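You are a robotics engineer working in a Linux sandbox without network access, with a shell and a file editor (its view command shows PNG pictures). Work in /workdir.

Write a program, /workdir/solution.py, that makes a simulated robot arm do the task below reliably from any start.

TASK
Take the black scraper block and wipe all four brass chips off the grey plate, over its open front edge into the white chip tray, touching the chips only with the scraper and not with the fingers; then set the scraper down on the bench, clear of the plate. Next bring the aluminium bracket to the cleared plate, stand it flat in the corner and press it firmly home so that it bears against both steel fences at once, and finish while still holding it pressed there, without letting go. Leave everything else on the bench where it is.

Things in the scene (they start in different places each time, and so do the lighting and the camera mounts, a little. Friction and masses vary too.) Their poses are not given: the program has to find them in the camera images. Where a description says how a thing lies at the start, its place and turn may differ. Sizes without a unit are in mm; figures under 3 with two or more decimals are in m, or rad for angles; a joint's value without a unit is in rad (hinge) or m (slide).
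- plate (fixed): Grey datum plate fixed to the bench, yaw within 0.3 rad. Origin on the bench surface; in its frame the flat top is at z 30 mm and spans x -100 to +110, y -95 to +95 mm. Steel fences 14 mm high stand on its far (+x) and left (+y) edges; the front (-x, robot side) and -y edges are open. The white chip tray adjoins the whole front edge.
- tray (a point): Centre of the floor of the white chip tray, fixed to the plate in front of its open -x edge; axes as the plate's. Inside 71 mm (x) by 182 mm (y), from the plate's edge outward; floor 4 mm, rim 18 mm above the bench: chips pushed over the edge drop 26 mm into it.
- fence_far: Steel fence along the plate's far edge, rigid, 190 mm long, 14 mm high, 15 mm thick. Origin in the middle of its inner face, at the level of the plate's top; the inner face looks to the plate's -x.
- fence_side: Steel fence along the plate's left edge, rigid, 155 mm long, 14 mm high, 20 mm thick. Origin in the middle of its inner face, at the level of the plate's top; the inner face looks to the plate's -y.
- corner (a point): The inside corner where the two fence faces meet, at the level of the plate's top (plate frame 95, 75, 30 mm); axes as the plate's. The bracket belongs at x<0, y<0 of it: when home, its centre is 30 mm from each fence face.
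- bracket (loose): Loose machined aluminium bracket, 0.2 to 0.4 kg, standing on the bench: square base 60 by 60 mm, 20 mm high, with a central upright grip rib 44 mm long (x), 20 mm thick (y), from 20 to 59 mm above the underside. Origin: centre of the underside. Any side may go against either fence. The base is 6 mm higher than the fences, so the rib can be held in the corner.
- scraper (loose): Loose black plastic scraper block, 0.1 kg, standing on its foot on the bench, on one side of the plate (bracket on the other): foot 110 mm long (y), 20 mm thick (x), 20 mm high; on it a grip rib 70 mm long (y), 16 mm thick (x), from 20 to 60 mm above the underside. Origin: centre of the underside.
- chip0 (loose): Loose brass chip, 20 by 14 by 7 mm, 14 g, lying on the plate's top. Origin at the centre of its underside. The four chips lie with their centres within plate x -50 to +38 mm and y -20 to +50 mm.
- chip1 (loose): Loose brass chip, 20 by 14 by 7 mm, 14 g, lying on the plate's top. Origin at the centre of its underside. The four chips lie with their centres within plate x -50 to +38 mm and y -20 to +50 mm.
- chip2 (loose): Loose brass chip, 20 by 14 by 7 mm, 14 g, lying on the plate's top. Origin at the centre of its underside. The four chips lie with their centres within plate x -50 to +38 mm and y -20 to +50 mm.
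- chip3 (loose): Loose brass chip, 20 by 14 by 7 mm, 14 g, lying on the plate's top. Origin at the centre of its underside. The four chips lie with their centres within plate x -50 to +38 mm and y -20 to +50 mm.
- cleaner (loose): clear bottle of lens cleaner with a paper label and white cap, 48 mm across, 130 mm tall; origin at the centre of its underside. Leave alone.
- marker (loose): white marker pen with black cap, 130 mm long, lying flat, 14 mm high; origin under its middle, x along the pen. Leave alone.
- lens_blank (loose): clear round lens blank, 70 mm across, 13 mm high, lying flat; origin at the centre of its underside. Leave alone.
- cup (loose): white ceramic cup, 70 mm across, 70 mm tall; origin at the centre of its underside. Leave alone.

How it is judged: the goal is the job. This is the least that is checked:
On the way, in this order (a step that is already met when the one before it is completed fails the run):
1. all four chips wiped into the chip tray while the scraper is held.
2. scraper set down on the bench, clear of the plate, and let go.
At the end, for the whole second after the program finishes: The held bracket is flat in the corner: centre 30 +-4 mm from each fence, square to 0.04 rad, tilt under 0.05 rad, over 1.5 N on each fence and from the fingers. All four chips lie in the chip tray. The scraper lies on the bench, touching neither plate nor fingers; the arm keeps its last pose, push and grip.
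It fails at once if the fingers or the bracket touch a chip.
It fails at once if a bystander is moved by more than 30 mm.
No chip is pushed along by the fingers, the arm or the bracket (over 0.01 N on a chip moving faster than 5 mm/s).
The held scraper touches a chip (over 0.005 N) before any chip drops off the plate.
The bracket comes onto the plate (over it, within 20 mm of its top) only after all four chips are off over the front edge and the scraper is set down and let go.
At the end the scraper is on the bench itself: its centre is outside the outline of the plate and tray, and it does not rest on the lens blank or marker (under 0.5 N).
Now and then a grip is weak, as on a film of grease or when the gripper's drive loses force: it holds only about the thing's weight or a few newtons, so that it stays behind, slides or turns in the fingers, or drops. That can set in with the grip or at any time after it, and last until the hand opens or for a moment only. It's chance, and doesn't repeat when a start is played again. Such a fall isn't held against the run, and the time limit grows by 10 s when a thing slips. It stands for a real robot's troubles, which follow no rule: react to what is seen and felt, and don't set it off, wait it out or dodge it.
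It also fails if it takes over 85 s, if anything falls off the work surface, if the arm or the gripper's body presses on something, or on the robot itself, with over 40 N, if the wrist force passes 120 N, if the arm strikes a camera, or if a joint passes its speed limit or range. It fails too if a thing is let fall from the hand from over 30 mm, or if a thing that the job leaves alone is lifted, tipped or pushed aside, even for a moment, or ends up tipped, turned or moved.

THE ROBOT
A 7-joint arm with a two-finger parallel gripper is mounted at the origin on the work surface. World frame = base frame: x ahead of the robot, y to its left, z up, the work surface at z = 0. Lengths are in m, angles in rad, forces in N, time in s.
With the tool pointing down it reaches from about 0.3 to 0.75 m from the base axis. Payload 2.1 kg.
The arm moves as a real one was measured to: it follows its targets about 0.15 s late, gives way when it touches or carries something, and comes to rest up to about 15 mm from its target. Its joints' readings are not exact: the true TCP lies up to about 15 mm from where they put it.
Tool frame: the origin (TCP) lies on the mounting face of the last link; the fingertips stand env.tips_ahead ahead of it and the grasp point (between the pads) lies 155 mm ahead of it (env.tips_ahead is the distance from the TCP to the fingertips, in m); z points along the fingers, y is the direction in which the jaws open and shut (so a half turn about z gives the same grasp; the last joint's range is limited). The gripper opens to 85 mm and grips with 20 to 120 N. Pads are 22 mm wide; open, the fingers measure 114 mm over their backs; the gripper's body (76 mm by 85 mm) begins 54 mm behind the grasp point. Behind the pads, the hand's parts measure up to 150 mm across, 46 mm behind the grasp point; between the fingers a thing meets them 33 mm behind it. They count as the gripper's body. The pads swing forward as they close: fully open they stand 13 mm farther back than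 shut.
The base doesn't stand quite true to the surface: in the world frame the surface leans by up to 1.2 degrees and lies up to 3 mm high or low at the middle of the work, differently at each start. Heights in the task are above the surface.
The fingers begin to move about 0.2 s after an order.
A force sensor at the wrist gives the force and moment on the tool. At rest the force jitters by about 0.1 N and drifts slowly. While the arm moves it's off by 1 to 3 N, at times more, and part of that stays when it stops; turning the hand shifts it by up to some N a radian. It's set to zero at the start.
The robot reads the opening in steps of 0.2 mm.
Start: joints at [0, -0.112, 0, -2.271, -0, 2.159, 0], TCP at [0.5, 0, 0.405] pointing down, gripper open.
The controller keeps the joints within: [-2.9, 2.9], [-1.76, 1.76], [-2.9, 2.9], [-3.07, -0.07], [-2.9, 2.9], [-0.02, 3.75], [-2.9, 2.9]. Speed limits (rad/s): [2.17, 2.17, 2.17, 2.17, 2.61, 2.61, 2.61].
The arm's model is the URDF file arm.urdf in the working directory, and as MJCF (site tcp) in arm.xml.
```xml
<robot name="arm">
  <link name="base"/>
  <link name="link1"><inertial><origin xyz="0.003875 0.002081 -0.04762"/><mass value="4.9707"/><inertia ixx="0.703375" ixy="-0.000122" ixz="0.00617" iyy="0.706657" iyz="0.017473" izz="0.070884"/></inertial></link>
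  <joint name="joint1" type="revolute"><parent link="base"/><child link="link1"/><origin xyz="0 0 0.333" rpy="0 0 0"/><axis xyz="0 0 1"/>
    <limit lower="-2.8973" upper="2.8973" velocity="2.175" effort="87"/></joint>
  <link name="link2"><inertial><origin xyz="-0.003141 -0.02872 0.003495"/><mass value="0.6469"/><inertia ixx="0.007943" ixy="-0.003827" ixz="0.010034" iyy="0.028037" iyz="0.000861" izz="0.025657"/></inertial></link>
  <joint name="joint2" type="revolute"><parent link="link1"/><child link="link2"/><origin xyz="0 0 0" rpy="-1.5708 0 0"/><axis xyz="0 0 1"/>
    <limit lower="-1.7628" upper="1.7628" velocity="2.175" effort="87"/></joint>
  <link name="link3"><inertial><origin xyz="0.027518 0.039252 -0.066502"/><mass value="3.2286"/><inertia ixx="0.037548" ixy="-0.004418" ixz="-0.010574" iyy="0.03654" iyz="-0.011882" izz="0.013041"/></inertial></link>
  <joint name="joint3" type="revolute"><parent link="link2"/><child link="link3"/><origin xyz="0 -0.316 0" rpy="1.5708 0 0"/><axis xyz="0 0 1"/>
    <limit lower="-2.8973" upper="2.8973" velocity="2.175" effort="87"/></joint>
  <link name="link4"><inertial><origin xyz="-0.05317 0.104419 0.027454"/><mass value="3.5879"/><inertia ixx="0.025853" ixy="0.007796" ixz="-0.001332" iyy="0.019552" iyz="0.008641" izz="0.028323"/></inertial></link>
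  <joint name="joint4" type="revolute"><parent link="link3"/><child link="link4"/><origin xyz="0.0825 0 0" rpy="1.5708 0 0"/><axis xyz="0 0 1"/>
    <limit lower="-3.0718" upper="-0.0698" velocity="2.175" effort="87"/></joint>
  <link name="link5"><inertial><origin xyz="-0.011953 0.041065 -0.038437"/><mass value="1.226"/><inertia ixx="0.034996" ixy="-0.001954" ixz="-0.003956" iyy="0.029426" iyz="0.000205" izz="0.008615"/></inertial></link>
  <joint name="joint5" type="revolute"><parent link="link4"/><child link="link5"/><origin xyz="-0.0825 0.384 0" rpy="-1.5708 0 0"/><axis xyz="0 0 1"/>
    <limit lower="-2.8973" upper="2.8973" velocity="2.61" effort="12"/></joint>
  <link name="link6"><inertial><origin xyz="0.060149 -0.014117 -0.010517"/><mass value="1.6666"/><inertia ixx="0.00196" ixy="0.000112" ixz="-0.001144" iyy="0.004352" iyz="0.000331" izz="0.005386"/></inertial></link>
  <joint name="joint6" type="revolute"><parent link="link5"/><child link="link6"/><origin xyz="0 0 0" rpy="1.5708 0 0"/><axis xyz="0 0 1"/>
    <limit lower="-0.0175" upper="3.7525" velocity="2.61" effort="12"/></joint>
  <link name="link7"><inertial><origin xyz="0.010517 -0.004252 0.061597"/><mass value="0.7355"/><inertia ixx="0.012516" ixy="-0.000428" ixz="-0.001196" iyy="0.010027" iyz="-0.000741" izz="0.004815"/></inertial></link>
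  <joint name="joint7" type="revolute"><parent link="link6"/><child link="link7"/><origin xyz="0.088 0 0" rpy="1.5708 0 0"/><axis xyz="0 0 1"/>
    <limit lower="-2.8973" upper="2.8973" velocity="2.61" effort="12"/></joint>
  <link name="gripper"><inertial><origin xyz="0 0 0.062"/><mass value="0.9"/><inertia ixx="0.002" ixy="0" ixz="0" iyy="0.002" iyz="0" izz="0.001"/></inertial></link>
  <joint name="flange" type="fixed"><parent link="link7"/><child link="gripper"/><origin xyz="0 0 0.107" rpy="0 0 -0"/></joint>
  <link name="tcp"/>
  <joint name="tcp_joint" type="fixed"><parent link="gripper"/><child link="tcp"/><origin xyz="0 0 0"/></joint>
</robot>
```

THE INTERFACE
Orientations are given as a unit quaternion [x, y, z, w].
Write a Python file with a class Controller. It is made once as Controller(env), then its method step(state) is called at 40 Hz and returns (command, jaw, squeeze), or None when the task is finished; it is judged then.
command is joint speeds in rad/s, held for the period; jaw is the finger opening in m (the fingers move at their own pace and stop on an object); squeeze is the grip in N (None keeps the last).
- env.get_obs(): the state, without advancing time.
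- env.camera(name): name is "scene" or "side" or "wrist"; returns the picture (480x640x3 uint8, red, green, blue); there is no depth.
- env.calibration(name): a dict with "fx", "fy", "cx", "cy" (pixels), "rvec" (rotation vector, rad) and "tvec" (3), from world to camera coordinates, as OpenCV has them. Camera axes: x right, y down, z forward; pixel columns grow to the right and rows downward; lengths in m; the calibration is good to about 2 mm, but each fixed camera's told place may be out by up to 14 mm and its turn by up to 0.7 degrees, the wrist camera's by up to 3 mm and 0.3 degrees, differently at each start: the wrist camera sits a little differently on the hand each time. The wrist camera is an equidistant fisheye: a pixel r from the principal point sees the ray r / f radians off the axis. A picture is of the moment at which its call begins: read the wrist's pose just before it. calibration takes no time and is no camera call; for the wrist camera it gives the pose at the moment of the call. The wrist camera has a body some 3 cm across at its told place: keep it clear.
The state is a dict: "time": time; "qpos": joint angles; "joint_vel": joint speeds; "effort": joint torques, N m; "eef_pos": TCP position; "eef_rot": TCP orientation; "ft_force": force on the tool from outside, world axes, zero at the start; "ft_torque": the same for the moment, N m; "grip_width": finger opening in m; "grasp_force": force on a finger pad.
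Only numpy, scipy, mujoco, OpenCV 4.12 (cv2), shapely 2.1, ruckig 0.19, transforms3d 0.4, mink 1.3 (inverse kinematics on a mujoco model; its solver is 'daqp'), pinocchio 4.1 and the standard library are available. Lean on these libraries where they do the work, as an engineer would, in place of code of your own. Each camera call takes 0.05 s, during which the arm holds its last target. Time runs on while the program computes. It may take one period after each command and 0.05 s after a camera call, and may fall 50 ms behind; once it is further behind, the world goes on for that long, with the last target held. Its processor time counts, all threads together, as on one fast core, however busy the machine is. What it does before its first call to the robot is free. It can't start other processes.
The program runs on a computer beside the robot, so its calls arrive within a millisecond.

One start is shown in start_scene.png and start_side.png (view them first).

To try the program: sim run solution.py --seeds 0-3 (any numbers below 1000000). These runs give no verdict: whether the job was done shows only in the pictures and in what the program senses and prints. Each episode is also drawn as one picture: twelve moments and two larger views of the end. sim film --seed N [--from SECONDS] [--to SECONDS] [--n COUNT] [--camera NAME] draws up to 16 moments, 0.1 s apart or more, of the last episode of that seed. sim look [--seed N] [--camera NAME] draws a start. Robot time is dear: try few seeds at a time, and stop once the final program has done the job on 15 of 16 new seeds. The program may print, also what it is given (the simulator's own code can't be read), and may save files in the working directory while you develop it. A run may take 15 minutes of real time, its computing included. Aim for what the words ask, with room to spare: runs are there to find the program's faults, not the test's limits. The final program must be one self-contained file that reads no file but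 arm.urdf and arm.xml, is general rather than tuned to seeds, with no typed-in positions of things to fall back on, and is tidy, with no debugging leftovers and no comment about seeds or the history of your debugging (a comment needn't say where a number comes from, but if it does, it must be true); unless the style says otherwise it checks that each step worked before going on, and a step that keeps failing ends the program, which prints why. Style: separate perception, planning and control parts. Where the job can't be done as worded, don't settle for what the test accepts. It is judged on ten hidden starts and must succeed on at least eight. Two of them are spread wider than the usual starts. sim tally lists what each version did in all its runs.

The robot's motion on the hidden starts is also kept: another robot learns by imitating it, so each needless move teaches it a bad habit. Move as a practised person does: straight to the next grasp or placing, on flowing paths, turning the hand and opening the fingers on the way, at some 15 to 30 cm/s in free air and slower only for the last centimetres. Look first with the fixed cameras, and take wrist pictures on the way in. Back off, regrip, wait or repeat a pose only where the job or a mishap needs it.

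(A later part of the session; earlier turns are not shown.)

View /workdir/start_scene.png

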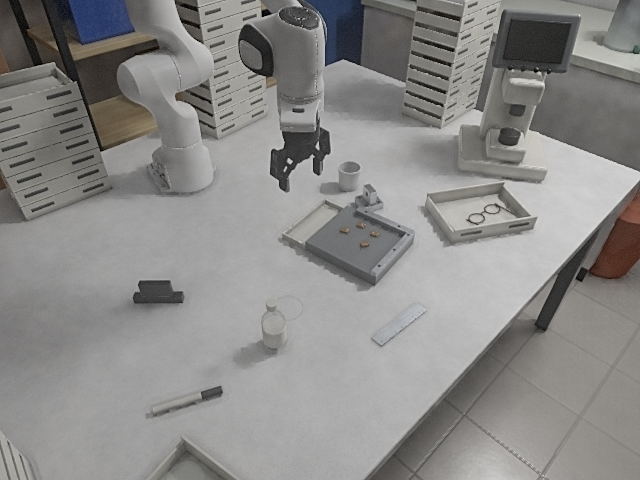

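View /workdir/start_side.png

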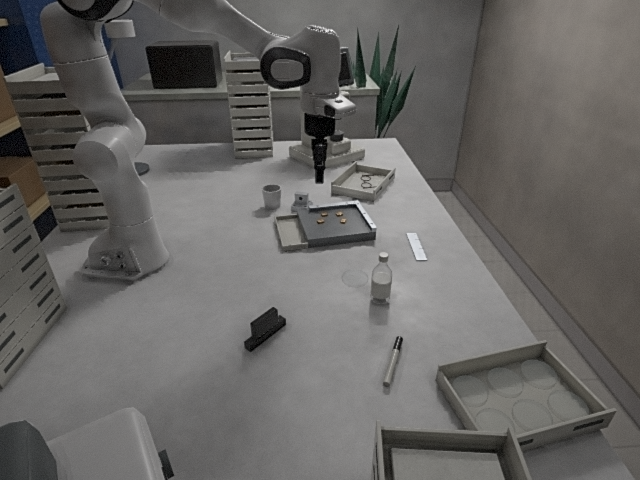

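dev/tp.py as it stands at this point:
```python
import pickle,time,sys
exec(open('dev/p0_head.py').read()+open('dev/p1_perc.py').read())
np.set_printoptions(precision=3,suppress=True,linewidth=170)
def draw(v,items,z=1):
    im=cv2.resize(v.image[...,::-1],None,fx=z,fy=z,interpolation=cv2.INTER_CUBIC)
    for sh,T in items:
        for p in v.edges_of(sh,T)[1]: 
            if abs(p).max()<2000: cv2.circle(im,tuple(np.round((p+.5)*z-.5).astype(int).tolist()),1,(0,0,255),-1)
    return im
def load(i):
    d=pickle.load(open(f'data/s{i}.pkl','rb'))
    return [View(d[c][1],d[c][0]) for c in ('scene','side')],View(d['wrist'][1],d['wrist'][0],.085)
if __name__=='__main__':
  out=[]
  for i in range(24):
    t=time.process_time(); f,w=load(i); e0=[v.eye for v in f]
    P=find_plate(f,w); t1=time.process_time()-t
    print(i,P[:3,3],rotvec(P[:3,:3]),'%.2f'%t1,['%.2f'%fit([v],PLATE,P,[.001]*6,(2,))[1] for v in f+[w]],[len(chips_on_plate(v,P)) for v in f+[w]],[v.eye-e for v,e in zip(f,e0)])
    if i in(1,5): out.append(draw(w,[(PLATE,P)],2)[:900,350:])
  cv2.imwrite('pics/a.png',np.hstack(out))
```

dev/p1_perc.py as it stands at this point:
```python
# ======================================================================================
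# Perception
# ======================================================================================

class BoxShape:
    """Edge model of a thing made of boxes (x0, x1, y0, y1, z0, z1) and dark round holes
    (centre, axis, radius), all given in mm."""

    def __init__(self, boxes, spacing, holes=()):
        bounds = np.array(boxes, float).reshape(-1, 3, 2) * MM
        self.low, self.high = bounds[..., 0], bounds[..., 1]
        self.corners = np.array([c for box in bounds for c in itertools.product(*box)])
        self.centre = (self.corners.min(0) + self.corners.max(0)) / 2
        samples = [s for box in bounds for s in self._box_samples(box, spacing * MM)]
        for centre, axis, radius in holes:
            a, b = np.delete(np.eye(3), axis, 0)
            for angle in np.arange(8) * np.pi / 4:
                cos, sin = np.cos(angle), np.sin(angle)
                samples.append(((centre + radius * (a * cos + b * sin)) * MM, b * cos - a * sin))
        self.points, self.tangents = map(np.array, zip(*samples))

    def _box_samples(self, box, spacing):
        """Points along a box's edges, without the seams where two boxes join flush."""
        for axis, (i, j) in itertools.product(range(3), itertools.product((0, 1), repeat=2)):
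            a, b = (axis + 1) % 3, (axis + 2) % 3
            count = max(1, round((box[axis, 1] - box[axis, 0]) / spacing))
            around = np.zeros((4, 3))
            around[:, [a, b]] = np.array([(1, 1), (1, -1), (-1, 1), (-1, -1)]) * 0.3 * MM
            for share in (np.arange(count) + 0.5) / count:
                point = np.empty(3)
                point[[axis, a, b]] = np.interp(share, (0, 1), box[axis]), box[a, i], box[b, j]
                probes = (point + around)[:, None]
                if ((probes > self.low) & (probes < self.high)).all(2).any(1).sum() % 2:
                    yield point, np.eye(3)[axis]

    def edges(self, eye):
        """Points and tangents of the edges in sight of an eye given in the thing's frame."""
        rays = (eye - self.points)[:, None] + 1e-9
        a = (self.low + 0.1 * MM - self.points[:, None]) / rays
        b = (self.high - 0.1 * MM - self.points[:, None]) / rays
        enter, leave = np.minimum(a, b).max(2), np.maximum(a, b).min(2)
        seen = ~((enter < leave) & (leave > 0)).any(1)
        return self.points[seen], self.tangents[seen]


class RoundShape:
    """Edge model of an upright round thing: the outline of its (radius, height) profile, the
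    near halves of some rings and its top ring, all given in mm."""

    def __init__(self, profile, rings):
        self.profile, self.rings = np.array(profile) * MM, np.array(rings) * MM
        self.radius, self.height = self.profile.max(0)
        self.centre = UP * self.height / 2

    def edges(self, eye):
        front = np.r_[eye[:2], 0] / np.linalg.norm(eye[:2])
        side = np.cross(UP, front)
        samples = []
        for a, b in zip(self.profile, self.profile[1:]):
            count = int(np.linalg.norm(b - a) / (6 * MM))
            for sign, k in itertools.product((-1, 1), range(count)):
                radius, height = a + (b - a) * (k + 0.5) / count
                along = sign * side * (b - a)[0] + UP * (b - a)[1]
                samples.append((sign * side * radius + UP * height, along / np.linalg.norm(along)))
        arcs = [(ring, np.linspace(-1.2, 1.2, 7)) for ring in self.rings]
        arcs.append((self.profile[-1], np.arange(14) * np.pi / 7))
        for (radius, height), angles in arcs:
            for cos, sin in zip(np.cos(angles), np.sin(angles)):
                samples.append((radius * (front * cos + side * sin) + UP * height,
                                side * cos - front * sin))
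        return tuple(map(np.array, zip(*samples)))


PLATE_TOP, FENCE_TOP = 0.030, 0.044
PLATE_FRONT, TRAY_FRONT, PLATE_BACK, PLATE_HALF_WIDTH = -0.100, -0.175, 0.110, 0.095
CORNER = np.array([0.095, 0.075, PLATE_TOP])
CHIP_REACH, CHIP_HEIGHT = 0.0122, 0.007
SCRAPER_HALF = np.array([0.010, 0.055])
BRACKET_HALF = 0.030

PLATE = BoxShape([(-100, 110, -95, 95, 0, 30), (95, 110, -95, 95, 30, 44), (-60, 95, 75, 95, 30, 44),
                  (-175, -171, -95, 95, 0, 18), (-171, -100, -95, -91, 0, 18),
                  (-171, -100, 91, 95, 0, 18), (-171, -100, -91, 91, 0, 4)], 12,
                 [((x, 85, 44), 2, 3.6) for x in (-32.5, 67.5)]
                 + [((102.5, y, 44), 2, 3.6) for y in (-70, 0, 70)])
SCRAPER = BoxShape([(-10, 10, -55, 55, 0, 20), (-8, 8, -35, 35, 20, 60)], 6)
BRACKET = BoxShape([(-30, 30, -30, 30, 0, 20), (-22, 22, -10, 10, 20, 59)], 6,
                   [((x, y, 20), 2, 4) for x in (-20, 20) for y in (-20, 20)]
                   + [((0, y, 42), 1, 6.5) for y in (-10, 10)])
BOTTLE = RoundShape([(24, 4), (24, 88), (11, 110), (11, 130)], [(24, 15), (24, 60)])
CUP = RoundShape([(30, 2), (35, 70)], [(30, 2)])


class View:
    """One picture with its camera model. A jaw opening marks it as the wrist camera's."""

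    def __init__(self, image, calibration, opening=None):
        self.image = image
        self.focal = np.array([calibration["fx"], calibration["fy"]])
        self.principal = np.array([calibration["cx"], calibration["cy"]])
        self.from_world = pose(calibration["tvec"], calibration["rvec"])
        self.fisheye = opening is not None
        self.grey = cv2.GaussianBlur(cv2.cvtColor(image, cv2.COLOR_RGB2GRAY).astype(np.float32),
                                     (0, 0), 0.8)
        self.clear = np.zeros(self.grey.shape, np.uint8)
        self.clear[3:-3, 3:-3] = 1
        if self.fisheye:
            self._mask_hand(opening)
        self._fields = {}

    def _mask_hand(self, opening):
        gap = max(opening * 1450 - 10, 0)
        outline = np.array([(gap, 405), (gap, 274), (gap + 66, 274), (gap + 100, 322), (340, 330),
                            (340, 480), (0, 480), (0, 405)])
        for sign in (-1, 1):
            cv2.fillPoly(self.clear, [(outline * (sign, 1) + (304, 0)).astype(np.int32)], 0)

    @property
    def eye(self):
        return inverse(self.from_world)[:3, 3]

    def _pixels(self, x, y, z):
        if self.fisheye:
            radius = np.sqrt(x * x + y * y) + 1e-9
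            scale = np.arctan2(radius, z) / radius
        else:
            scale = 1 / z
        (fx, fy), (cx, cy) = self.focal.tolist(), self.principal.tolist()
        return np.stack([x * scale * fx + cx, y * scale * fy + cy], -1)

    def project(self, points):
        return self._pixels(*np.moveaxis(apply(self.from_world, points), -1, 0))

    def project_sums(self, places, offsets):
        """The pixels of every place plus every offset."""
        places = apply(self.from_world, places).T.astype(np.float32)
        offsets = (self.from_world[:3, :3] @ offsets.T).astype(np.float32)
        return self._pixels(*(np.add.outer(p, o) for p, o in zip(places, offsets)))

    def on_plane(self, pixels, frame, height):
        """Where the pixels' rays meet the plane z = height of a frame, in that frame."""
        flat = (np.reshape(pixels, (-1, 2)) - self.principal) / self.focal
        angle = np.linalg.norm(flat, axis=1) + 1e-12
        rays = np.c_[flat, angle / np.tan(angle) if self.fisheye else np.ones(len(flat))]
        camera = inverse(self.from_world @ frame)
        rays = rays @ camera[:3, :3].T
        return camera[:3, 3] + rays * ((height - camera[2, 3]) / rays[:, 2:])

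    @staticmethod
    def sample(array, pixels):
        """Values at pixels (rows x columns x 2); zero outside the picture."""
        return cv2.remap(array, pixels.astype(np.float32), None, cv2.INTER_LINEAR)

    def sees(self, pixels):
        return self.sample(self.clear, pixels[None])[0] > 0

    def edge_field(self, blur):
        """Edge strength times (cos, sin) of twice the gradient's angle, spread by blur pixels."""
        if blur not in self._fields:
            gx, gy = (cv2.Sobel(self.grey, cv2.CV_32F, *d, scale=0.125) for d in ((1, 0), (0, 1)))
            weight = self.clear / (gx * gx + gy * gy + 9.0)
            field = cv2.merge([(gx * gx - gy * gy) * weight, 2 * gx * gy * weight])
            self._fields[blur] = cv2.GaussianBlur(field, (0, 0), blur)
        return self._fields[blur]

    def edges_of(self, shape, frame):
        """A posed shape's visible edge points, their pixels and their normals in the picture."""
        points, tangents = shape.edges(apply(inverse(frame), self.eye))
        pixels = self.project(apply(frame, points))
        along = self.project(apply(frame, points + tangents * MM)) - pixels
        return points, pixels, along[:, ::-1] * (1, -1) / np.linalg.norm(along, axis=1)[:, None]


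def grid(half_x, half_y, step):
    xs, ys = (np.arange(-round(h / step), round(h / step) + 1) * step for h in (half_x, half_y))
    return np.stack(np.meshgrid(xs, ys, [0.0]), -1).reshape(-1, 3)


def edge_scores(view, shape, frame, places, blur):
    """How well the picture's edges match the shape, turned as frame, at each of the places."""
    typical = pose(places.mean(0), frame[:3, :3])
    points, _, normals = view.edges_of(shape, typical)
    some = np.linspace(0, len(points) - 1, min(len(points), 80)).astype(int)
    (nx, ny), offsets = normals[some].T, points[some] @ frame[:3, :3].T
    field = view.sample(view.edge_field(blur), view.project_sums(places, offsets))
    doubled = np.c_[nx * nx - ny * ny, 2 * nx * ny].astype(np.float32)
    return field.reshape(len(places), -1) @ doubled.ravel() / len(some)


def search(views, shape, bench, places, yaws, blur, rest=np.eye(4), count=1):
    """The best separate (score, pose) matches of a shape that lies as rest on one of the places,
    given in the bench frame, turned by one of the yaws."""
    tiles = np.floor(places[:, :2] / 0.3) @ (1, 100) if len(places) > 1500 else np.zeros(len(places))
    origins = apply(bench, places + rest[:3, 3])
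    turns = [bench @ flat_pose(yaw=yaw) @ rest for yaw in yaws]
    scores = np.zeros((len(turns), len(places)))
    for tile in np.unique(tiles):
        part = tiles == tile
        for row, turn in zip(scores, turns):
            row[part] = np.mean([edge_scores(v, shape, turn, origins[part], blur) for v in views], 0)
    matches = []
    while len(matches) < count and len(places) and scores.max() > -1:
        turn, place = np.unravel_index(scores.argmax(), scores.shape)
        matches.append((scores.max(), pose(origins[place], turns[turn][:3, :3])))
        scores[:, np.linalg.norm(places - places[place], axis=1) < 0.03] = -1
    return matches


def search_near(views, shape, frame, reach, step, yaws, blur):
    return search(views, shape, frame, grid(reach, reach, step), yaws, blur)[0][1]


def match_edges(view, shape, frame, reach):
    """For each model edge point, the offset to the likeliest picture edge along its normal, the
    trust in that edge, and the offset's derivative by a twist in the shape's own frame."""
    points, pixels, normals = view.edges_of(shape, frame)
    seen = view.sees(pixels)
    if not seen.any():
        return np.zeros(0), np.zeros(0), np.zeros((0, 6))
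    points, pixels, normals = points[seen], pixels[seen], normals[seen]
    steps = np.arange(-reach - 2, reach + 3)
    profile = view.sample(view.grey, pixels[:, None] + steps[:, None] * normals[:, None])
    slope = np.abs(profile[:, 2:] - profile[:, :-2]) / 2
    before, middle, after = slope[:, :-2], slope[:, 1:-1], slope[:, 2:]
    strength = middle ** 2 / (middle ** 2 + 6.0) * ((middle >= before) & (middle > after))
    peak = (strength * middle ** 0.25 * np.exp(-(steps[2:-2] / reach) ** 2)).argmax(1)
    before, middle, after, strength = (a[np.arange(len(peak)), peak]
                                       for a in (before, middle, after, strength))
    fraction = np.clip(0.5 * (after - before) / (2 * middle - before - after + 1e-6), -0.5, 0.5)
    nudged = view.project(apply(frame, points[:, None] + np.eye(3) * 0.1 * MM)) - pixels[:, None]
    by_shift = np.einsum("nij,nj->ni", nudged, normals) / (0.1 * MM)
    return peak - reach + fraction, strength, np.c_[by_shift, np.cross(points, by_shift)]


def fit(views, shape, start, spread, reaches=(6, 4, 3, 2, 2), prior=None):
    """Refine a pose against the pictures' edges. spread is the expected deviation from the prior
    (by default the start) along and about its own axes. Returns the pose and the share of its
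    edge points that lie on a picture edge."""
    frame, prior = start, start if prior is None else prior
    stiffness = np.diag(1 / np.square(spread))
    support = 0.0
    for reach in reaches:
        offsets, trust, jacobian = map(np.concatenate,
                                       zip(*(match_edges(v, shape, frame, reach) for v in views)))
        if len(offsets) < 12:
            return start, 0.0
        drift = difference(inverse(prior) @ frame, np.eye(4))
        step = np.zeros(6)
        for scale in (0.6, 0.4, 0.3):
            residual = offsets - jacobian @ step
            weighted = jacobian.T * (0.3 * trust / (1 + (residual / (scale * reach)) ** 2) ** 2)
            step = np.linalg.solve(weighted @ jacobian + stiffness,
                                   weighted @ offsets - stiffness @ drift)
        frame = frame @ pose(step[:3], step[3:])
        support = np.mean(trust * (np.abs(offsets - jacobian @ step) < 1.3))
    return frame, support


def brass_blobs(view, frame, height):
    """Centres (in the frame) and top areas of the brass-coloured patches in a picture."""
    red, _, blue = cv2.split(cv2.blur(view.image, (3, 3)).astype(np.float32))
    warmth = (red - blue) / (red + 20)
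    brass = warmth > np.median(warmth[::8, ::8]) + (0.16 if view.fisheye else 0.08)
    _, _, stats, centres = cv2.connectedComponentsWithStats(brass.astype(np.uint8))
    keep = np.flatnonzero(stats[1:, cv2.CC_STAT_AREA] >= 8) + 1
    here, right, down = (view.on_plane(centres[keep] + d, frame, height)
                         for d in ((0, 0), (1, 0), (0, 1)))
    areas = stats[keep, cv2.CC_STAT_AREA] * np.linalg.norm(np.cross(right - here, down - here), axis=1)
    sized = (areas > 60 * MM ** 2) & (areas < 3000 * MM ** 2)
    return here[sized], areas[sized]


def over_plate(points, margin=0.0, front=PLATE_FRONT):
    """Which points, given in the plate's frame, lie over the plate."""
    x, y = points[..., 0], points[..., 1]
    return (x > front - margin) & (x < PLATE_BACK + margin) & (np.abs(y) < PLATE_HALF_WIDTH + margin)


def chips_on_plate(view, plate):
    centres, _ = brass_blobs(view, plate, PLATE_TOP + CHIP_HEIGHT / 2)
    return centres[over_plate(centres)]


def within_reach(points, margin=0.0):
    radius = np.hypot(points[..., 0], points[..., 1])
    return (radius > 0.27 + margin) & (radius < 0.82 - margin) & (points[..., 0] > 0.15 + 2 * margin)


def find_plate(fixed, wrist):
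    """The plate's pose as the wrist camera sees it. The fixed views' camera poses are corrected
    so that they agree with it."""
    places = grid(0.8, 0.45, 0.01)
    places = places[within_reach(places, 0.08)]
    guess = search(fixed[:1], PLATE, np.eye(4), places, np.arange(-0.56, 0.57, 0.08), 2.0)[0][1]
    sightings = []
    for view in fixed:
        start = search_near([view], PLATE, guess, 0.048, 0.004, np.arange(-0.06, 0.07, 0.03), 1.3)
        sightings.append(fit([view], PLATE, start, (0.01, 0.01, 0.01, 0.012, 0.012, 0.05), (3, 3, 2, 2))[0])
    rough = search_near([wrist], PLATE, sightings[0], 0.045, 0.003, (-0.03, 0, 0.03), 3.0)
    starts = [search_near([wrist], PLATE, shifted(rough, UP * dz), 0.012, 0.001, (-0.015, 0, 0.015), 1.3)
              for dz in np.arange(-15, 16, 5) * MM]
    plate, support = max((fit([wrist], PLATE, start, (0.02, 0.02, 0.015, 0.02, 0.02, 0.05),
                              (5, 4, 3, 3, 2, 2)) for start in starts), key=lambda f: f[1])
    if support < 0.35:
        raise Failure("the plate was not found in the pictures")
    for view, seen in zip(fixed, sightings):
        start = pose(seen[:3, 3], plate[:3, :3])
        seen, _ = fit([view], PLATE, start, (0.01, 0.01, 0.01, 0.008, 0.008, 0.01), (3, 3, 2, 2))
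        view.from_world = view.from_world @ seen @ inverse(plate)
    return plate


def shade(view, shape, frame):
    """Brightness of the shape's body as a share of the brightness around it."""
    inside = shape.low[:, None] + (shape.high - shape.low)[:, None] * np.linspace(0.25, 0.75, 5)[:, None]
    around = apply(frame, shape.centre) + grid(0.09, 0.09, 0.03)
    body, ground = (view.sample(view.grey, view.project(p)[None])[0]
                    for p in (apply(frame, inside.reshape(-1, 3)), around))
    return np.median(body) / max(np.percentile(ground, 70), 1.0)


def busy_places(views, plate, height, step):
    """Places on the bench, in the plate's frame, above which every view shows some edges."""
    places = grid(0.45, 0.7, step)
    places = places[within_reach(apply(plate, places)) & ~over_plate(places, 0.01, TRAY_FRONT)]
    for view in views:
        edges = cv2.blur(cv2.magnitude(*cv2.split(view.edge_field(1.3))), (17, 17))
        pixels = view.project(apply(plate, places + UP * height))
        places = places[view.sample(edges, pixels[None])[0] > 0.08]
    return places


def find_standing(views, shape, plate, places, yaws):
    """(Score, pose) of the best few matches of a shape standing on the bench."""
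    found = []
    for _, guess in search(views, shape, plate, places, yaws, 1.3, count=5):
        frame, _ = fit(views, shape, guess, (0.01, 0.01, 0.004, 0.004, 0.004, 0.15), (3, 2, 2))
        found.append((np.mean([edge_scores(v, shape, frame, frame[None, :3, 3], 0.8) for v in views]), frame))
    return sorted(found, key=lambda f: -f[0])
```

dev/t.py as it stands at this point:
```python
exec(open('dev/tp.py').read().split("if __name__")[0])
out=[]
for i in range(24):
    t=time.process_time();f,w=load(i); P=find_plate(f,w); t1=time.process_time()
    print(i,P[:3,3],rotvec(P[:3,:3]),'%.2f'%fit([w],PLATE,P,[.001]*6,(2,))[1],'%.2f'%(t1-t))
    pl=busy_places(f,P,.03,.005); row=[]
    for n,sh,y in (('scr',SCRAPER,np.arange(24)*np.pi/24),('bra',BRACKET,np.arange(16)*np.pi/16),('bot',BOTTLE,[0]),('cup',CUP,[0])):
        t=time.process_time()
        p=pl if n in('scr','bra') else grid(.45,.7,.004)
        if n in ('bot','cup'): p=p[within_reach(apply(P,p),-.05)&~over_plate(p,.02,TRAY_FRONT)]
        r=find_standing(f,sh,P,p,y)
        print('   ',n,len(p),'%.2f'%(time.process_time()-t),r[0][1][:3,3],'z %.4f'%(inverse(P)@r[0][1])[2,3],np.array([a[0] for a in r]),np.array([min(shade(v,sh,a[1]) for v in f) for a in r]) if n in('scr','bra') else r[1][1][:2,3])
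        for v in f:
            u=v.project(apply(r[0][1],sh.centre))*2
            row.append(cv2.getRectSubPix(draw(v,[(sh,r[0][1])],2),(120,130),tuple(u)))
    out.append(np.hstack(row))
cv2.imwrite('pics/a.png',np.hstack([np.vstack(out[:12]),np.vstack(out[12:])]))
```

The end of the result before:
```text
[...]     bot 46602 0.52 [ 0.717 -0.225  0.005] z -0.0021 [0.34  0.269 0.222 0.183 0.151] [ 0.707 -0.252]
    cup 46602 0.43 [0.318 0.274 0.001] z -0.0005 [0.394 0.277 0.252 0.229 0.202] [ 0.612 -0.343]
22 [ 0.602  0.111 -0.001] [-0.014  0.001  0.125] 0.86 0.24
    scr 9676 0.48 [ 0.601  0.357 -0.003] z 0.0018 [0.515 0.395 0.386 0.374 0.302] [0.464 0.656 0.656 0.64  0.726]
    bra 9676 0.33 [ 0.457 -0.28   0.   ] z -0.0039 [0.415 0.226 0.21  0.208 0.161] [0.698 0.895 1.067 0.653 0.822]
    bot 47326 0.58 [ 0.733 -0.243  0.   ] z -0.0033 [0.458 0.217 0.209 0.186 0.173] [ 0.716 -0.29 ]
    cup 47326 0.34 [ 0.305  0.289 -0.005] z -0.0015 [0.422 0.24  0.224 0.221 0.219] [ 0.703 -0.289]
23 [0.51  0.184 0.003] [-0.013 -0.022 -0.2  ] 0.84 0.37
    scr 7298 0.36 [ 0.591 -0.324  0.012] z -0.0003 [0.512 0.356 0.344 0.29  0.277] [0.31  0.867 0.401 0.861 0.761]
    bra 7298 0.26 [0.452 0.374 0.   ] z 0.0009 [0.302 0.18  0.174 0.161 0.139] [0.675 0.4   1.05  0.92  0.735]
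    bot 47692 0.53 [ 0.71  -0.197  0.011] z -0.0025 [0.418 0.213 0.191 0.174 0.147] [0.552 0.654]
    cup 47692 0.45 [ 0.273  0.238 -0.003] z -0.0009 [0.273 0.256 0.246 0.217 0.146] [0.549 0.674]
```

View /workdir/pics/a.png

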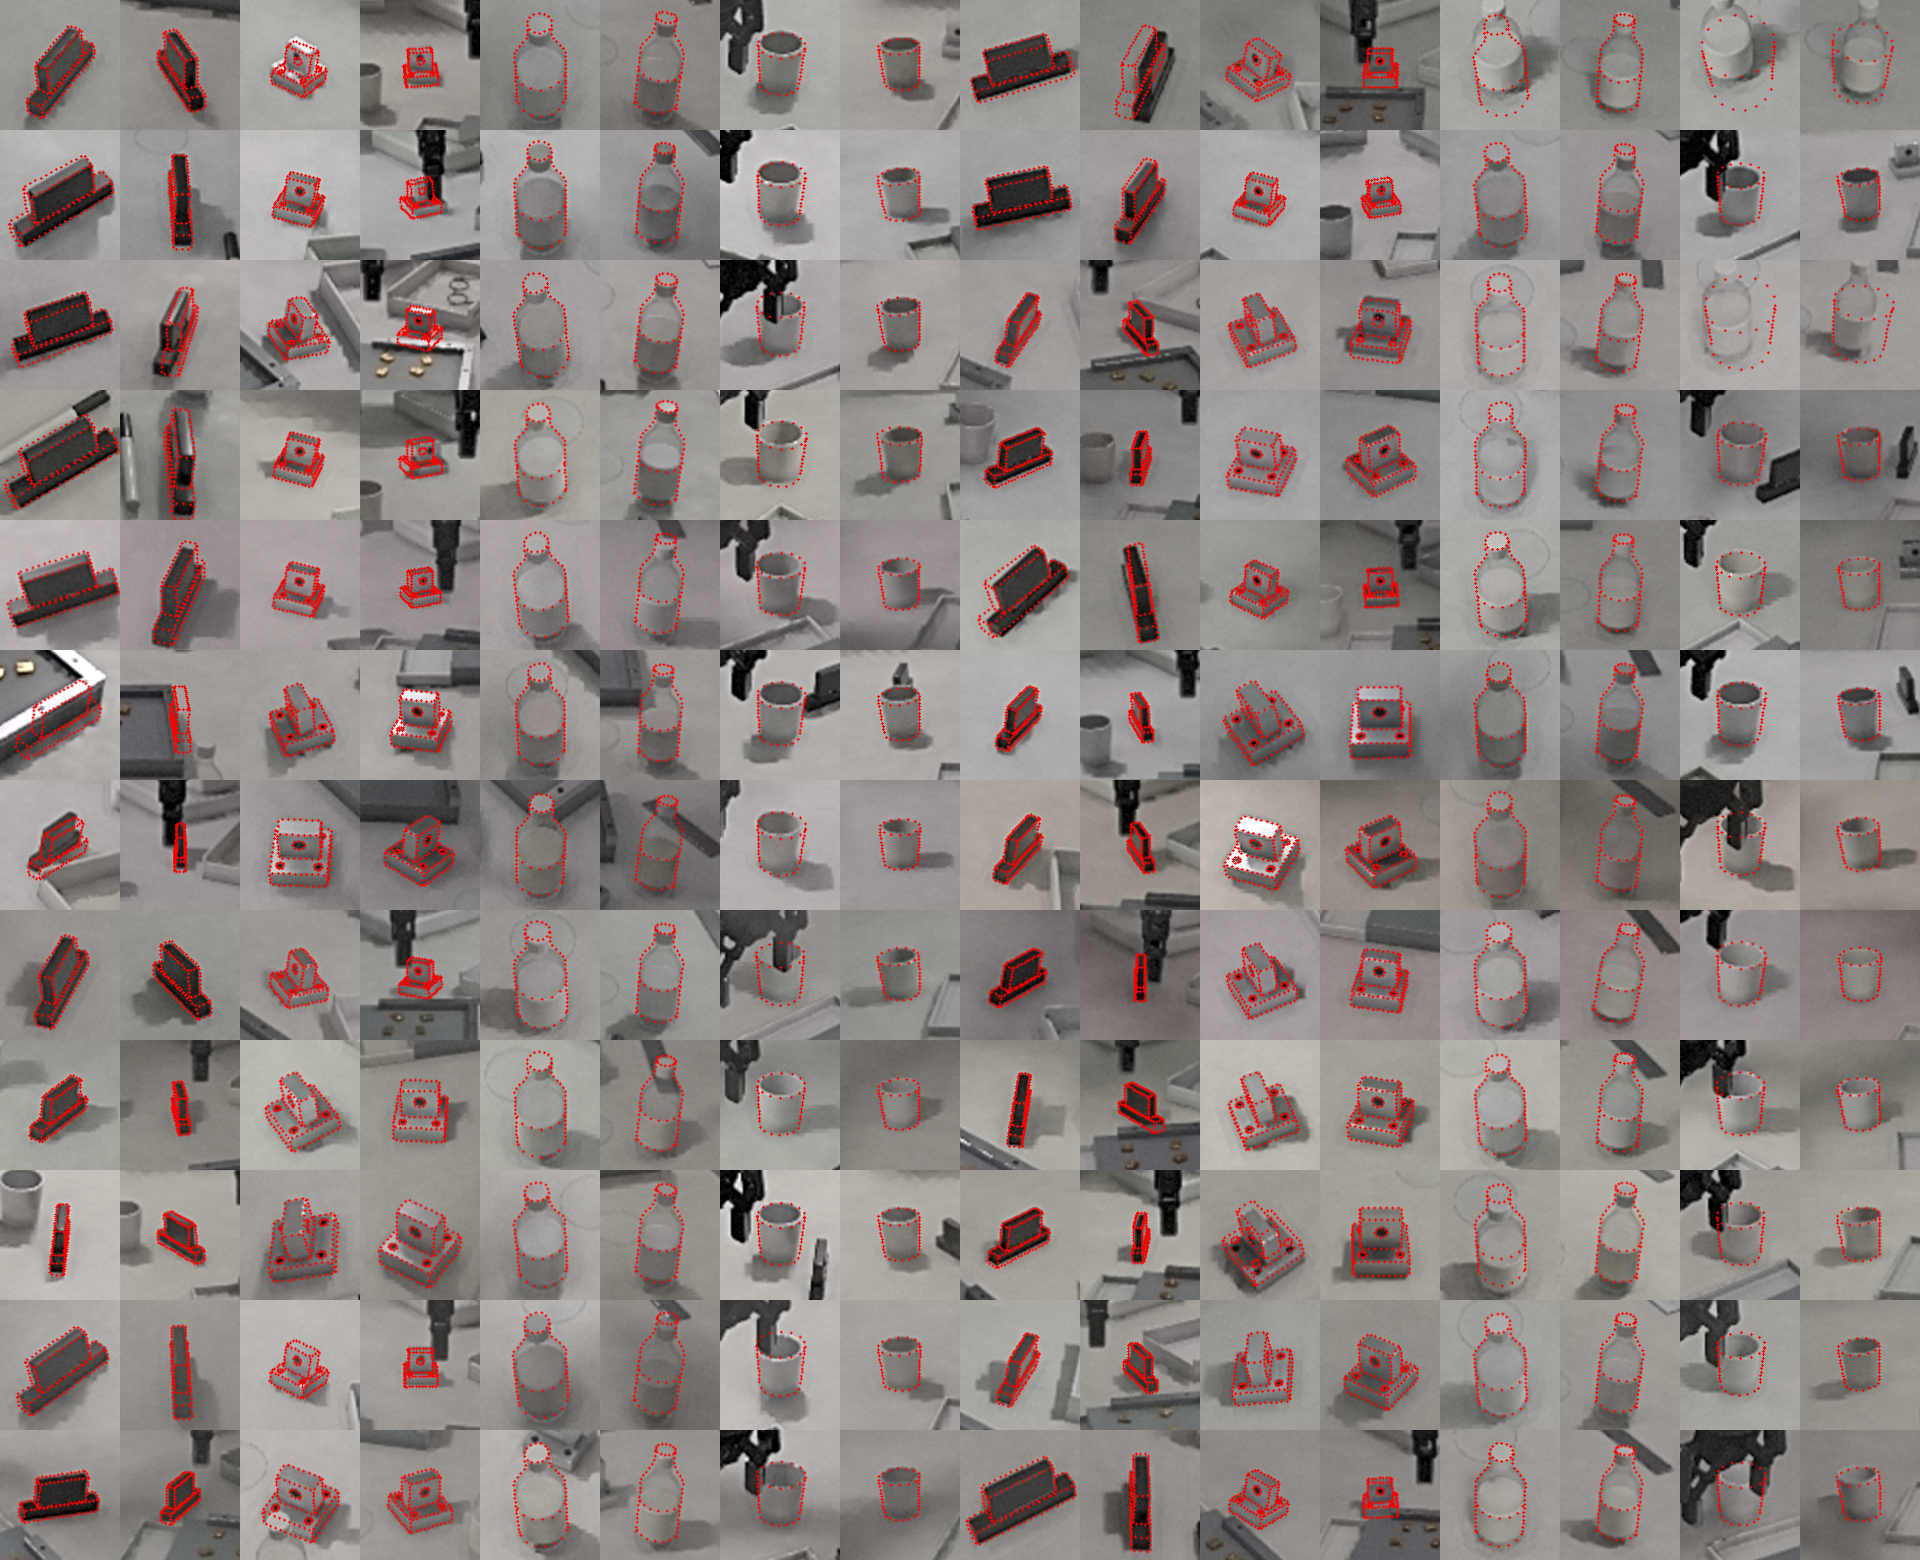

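```bash
cd /workdir; python - <<'E'
s=open('dev/p1_perc.py').read()
s=s.replace('''    @property
    def eye(self):''','''    def hide(self, points):
        """Disregard the part of the picture covered by the hull of some points."""
        hull = cv2.convexHull(np.clip(self.project(points), -2000, 2000).round().astype(np.int32))
        cv2.fillConvexPoly(self.clear, hull, 0)
        cv2.polylines(self.clear, [hull], True, 0, 4)
        self._fields.clear()

    @property
    def eye(self):''')
s=s.replace('''        self.centre = UP * self.height / 2
''','''        self.centre = UP * self.height / 2
        self.corners = np.array([(r * np.cos(a), r * np.sin(a), z) for r, z in self.profile
                                 for a in np.arange(8) * np.pi / 4])
''')
s=s.replace("CUP = RoundShape([(30, 2), (35, 70)], [(30, 2)])","CUP = RoundShape([(29, 2), (34, 70)], [(29, 2)])\nHAND = BoxShape([(-15, 15, -60, 60, -35, 18), (-40, 40, -75, 75, -155, -35)], 50)")
a=s.index('def find_plate')
s=s[:a]+'''def fit_best(view, shape, rough, spread, depths, reach, step, turn):
    """Fit from the best grid matches at several distances along the line of sight."""
    sight = rough[:3, 3] - view.eye
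    starts = [search_near([view], shape, shifted(rough, sight / np.linalg.norm(sight) * depth), reach,
                          step, (-turn, 0, turn), 1.3) for depth in depths]
    return max((fit([view], shape, start, spread, (4, 3, 3, 2, 2)) for start in starts),
               key=lambda f: f[1])


def find_plate(fixed, wrist):
    """The plate's pose as the wrist camera sees it."""
    places = grid(0.8, 0.45, 0.01)
    places = places[within_reach(places, 0.08)]
    rough = search(fixed[:1], PLATE, np.eye(4), places, np.arange(-0.56, 0.57, 0.08), 2.0)[0][1]
    rough, _ = fit_best(fixed[0], PLATE, rough, (0.01, 0.01, 0.01, 0.008, 0.008, 0.05), [0], 0.012,
                        0.003, 0.03)
    rough = search_near([wrist], PLATE, rough, 0.045, 0.003, (-0.03, 0, 0.03), 3.0)
    plate, support = fit_best(wrist, PLATE, rough, (0.02, 0.02, 0.015, 0.02, 0.02, 0.05),
                              np.arange(-18, 19, 6) * MM, 0.009, 0.001, 0.015)
    if support < 0.4:
        raise Failure("the plate was not found in the pictures")
    return plate


def fixed_camera_correction(view, plate):
    """The change of a fixed camera's pose that makes it see the plate where the wrist does."""
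    rough = search_near([view], PLATE, plate, 0.06, 0.004, (-0.02, 0, 0.02), 1.3)
    seen, _ = fit_best(view, PLATE, rough, (0.01, 0.01, 0.01, 0.008, 0.008, 0.015), (-0.02, 0, 0.02),
                       0.008, 0.002, 0.015)
    return seen @ inverse(plate)


def bench_places(plate, step):
    places = grid(0.45, 0.7, step)
    return places[within_reach(apply(plate, places)) & ~over_plate(places, 0.015, TRAY_FRONT)]


def values_at(view, array, plate, places):
    return view.sample(array, view.project(apply(plate, places))[:, None].repeat(1, 1)[None, :, 0])[0]


def with_edges(views, plate, places, height):
    """The places above which every view shows some edges, or cannot see."""
    for view in views:
        edges = cv2.blur(cv2.magnitude(*cv2.split(view.edge_field(1.3))), (21, 21))
        edges[view.clear == 0] = 1
        places = places[view.values(edges, apply(plate, places + UP * height)) > 0.03]
    return places


def dark(views, plate, places, height):
    """The places above which every view shows something much darker than the bench."""
    for view in views:
        grey = view.values(cv2.erode(view.grey, np.ones((5, 5))), apply(plate, places + UP * height))
        places = places[grey < 0.6 * view.bench_grey(plate)]
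    return places


def find_standing(name, views, shape, plate, places, turns):
    """The pose of a shape standing on one of the places; it is then hidden in the views."""
    found = []
    for _, guess in search(views, shape, plate, places, np.arange(turns) * np.pi / turns, 1.5, count=4):
        frame, _ = fit(views, shape, guess, (0.01, 0.01, 0.004, 0.004, 0.004, 0.15), (3, 2, 2))
        found.append((np.mean([edge_scores(v, shape, frame, frame[None, :3, 3], 0.8) for v in views]),
                      frame))
    score, frame = max(found, key=lambda f: f[0], default=(0, None))
    if score < 0.12:
        raise Failure(f"the {name} was not found in the pictures")
    for view in views:
        view.hide(apply(frame, shape.corners))
    return plate @ flat_pose(*(inverse(plate) @ frame)[:2, 3], 0, yaw_of(inverse(plate) @ frame))


def find_loose_things(fixed, plate):
    """Poses of the scraper, the bracket, the bottle and the cup."""
    for view in fixed:
        view.hide(apply(plate, PLATE.corners))
    places = bench_places(plate, 0.005)
    beside = with_edges(fixed, plate, places[np.abs(places[:, 1]) > PLATE_HALF_WIDTH], 0.03)
    scraper = find_standing("scraper", fixed, SCRAPER, plate, dark(fixed, plate, beside, 0.03), 24)
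    opposite = beside[:, 1] * (inverse(plate) @ scraper)[1, 3] < 0
    bracket = find_standing("bracket", fixed, BRACKET, plate, beside[opposite], 16)
    places = grid(0.5, 0.6, 0.005)
    places = places[within_reach(apply(plate, places), -0.04) & ~over_plate(places, 0.02, TRAY_FRONT)]
    bottle = find_standing("bottle", fixed, BOTTLE, plate, with_edges(fixed, plate, places, 0.06), 1)
    cup = find_standing("cup", fixed, CUP, plate, with_edges(fixed, plate, places, 0.06), 1)
    return scraper, bracket, bottle, cup


'''
a=s.index('def values_at'); b=s.index('def with_edges'); s=s[:a]+s[b:]
s=s.replace('''    def sees(self, pixels):''','''    def values(self, array, points):
        """Values at the pixels of some points in space."""
        pixels = self.project(points)
        blocks = np.array_split(pixels, len(pixels) // 30000 + 1)
        return np.concatenate([self.sample(array, b[None])[0] for b in blocks]) if len(pixels) else np.zeros(0)

    def bench_grey(self, plate):
        return np.percentile(self.values(self.grey, apply(plate, grid(0.2, 0.3, 0.02))), 70)

    def sees(self, pixels):''')
open('dev/p1_perc.py','w').write(s)
E
cat > dev/t.py <<'E'
exec(open('dev/tp.py').read().split("if __name__")[0])
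out=[]
for i in range(24):
    t=time.process_time();f,w=load(i); P=find_plate(f,w); e0=[v.eye for v in f]
    for v in f:
        v.from_world=v.from_world@fixed_camera_correction(v,P)
        for lo,hi in zip(HAND.low,HAND.high): v.hide(apply(pose((.5,0,.25),(np.pi,0,0)),list(itertools.product(*zip(lo,hi)))))
    t1=time.process_time()
    r=find_loose_things(f,P); t2=time.process_time()
    print(i,'%.2f %.2f'%(t1-t,t2-t1),*[a[:2,3] for a in r],*[v.eye-e for v,e in zip(f,e0)]); row=[]
    for sh,T in zip((SCRAPER,BRACKET,BOTTLE,CUP),r):
        for v in f:
            u=v.project(apply(T,sh.centre))*2
            row.append(cv2.getRectSubPix(draw(v,[(sh,T)],2),(110,110),tuple(u)))
    out.append(np.hstack(row))
cv2.imwrite('pics/a.png',np.hstack([np.vstack(out[:12]),np.vstack(out[12:])]))
E
python dev/t.py
```

View /workdir/pics/a.png

```text
0 0.27 0.47 [ 0.52  -0.175] [0.414 0.449] [ 0.742 -0.244] [0.321 0.317] [ 0.03   0.017 -0.004] [0.055 0.003 0.003]
1 0.21 1.40 [ 0.608 -0.279] [0.502 0.473] [ 0.731 -0.241] [0.349 0.306] [0.017 0.013 0.004] [ 0.047 -0.     0.01 ]
2 0.21 0.48 [ 0.51  -0.236] [0.609 0.319] [ 0.698 -0.279] [0.298 0.259] [0.03  0.009 0.   ] [ 0.017 -0.024  0.012]
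3 0.20 1.38 [ 0.632 -0.375] [0.468 0.487] [ 0.673 -0.243] [0.356 0.245] [0.025 0.007 0.012] [ 0.033 -0.007  0.012]
4 0.21 0.48 [ 0.487 -0.378] [0.459 0.461] [ 0.712 -0.265] [0.325 0.273] [ 0.031  0.013 -0.003] [ 0.044  0.01  -0.007]
5 0.21 0.46 [0.202 0.737] [ 0.424 -0.164] [ 0.673 -0.197] [0.352 0.281] [ 0.017  0.024 -0.006] [ 0.021 -0.005  0.002]
6 0.21 0.49 [0.644 0.495] [ 0.64  -0.204] [ 0.747 -0.173] [0.364 0.312] [0.02  0.013 0.002] [ 0.029 -0.022  0.011]
7 0.21 0.44 [ 0.464 -0.18 ] [0.559 0.41 ] [ 0.721 -0.245] [0.287 0.27 ] [ 0.037  0.012 -0.   ] [ 0.057 -0.012  0.004]
8 0.21 0.69 [0.475 0.316] [ 0.491 -0.242] [ 0.736 -0.209] [0.321 0.309] [0.011 0.014 0.014] [0.042 0.011 0.003]
9 0.21 0.44 [0.394 0.303] [ 0.523 -0.401] [ 0.694 -0.238] [0.295 0.318] [0.026 0.002 0.007] [ 0.055 -0.017  0.006]
10 0.21 0.48 [ 0.429 -0.288] [0.47  0.402] [ 0.736 -0.286] [0.322 0.244] [0.02  0.004 0.001] [ 0.048 -0.028  0.001]
11 0.21 0.41 [0.485 0.305] [ 0.619 -0.169] [ 0.693 -0.252] [0.319 0.28 ] [0.033 0.019 0.012] [ 0.033  0.001 -0.011]
12 0.21 0.43 [ 0.447 -0.272] [0.564 0.407] [ 0.668 -0.255] [0.746 0.33 ] [0.028 0.01  0.012] [ 0.036 -0.014 -0.001]
13 0.21 0.44 [ 0.501 -0.196] [0.366 0.462] [ 0.706 -0.244] [0.294 0.286] [0.023 0.013 0.012] [ 0.041  0.005 -0.009]
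14 0.20 0.36 [0.597 0.289] [ 0.427 -0.203] [ 0.701 -0.214] [0.307 0.23 ] [ 0.034 -0.008  0.008] [ 0.015  0.014 -0.001]
15 0.20 0.37 [0.433 0.31 ] [ 0.451 -0.206] [ 0.719 -0.218] [0.356 0.284] [ 0.023  0.021 -0.006] [ 0.046 -0.014  0.013]
16 0.21 1.20 [ 0.35  -0.334] [0.458 0.392] [ 0.677 -0.216] [0.361 0.275] [0.017 0.011 0.003] [-0.    -0.004  0.011]
17 0.20 0.56 [0.438 0.395] [ 0.462 -0.388] [ 0.702 -0.235] [0.356 0.274] [0.01  0.008 0.002] [0.026 0.005 0.002]
18 0.20 0.48 [0.557 0.377] [ 0.509 -0.247] [ 0.723 -0.222] [0.285 0.276] [0.021 0.008 0.012] [ 0.029 -0.026  0.011]
19 0.22 0.69 [0.499 0.488] [ 0.477 -0.205] [ 0.728 -0.248] [0.346 0.246] [0.045 0.    0.011] [ 0.014 -0.017  0.012]
20 0.20 0.73 [0.546 0.305] [ 0.467 -0.287] [ 0.717 -0.224] [0.329 0.254] [0.019 0.021 0.002] [0.044 0.008 0.007]
21 0.20 0.42 [0.466 0.423] [ 0.546 -0.321] [ 0.713 -0.237] [0.312 0.27 ] [-0.011 -0.022 -0.003] [0.022 0.001 0.007]
22 0.20 0.42 [0.593 0.359] [ 0.469 -0.287] [ 0.741 -0.241] [0.302 0.275] [0.044 0.009 0.01 ] [ 0.051 -0.004 -0.007]
23 0.20 0.38 [ 0.6   -0.323] [0.448 0.372] [ 0.717 -0.192] [ 0.804 -0.033] [0.039 0.008 0.01 ] [ 0.051  0.006 -0.001]
```

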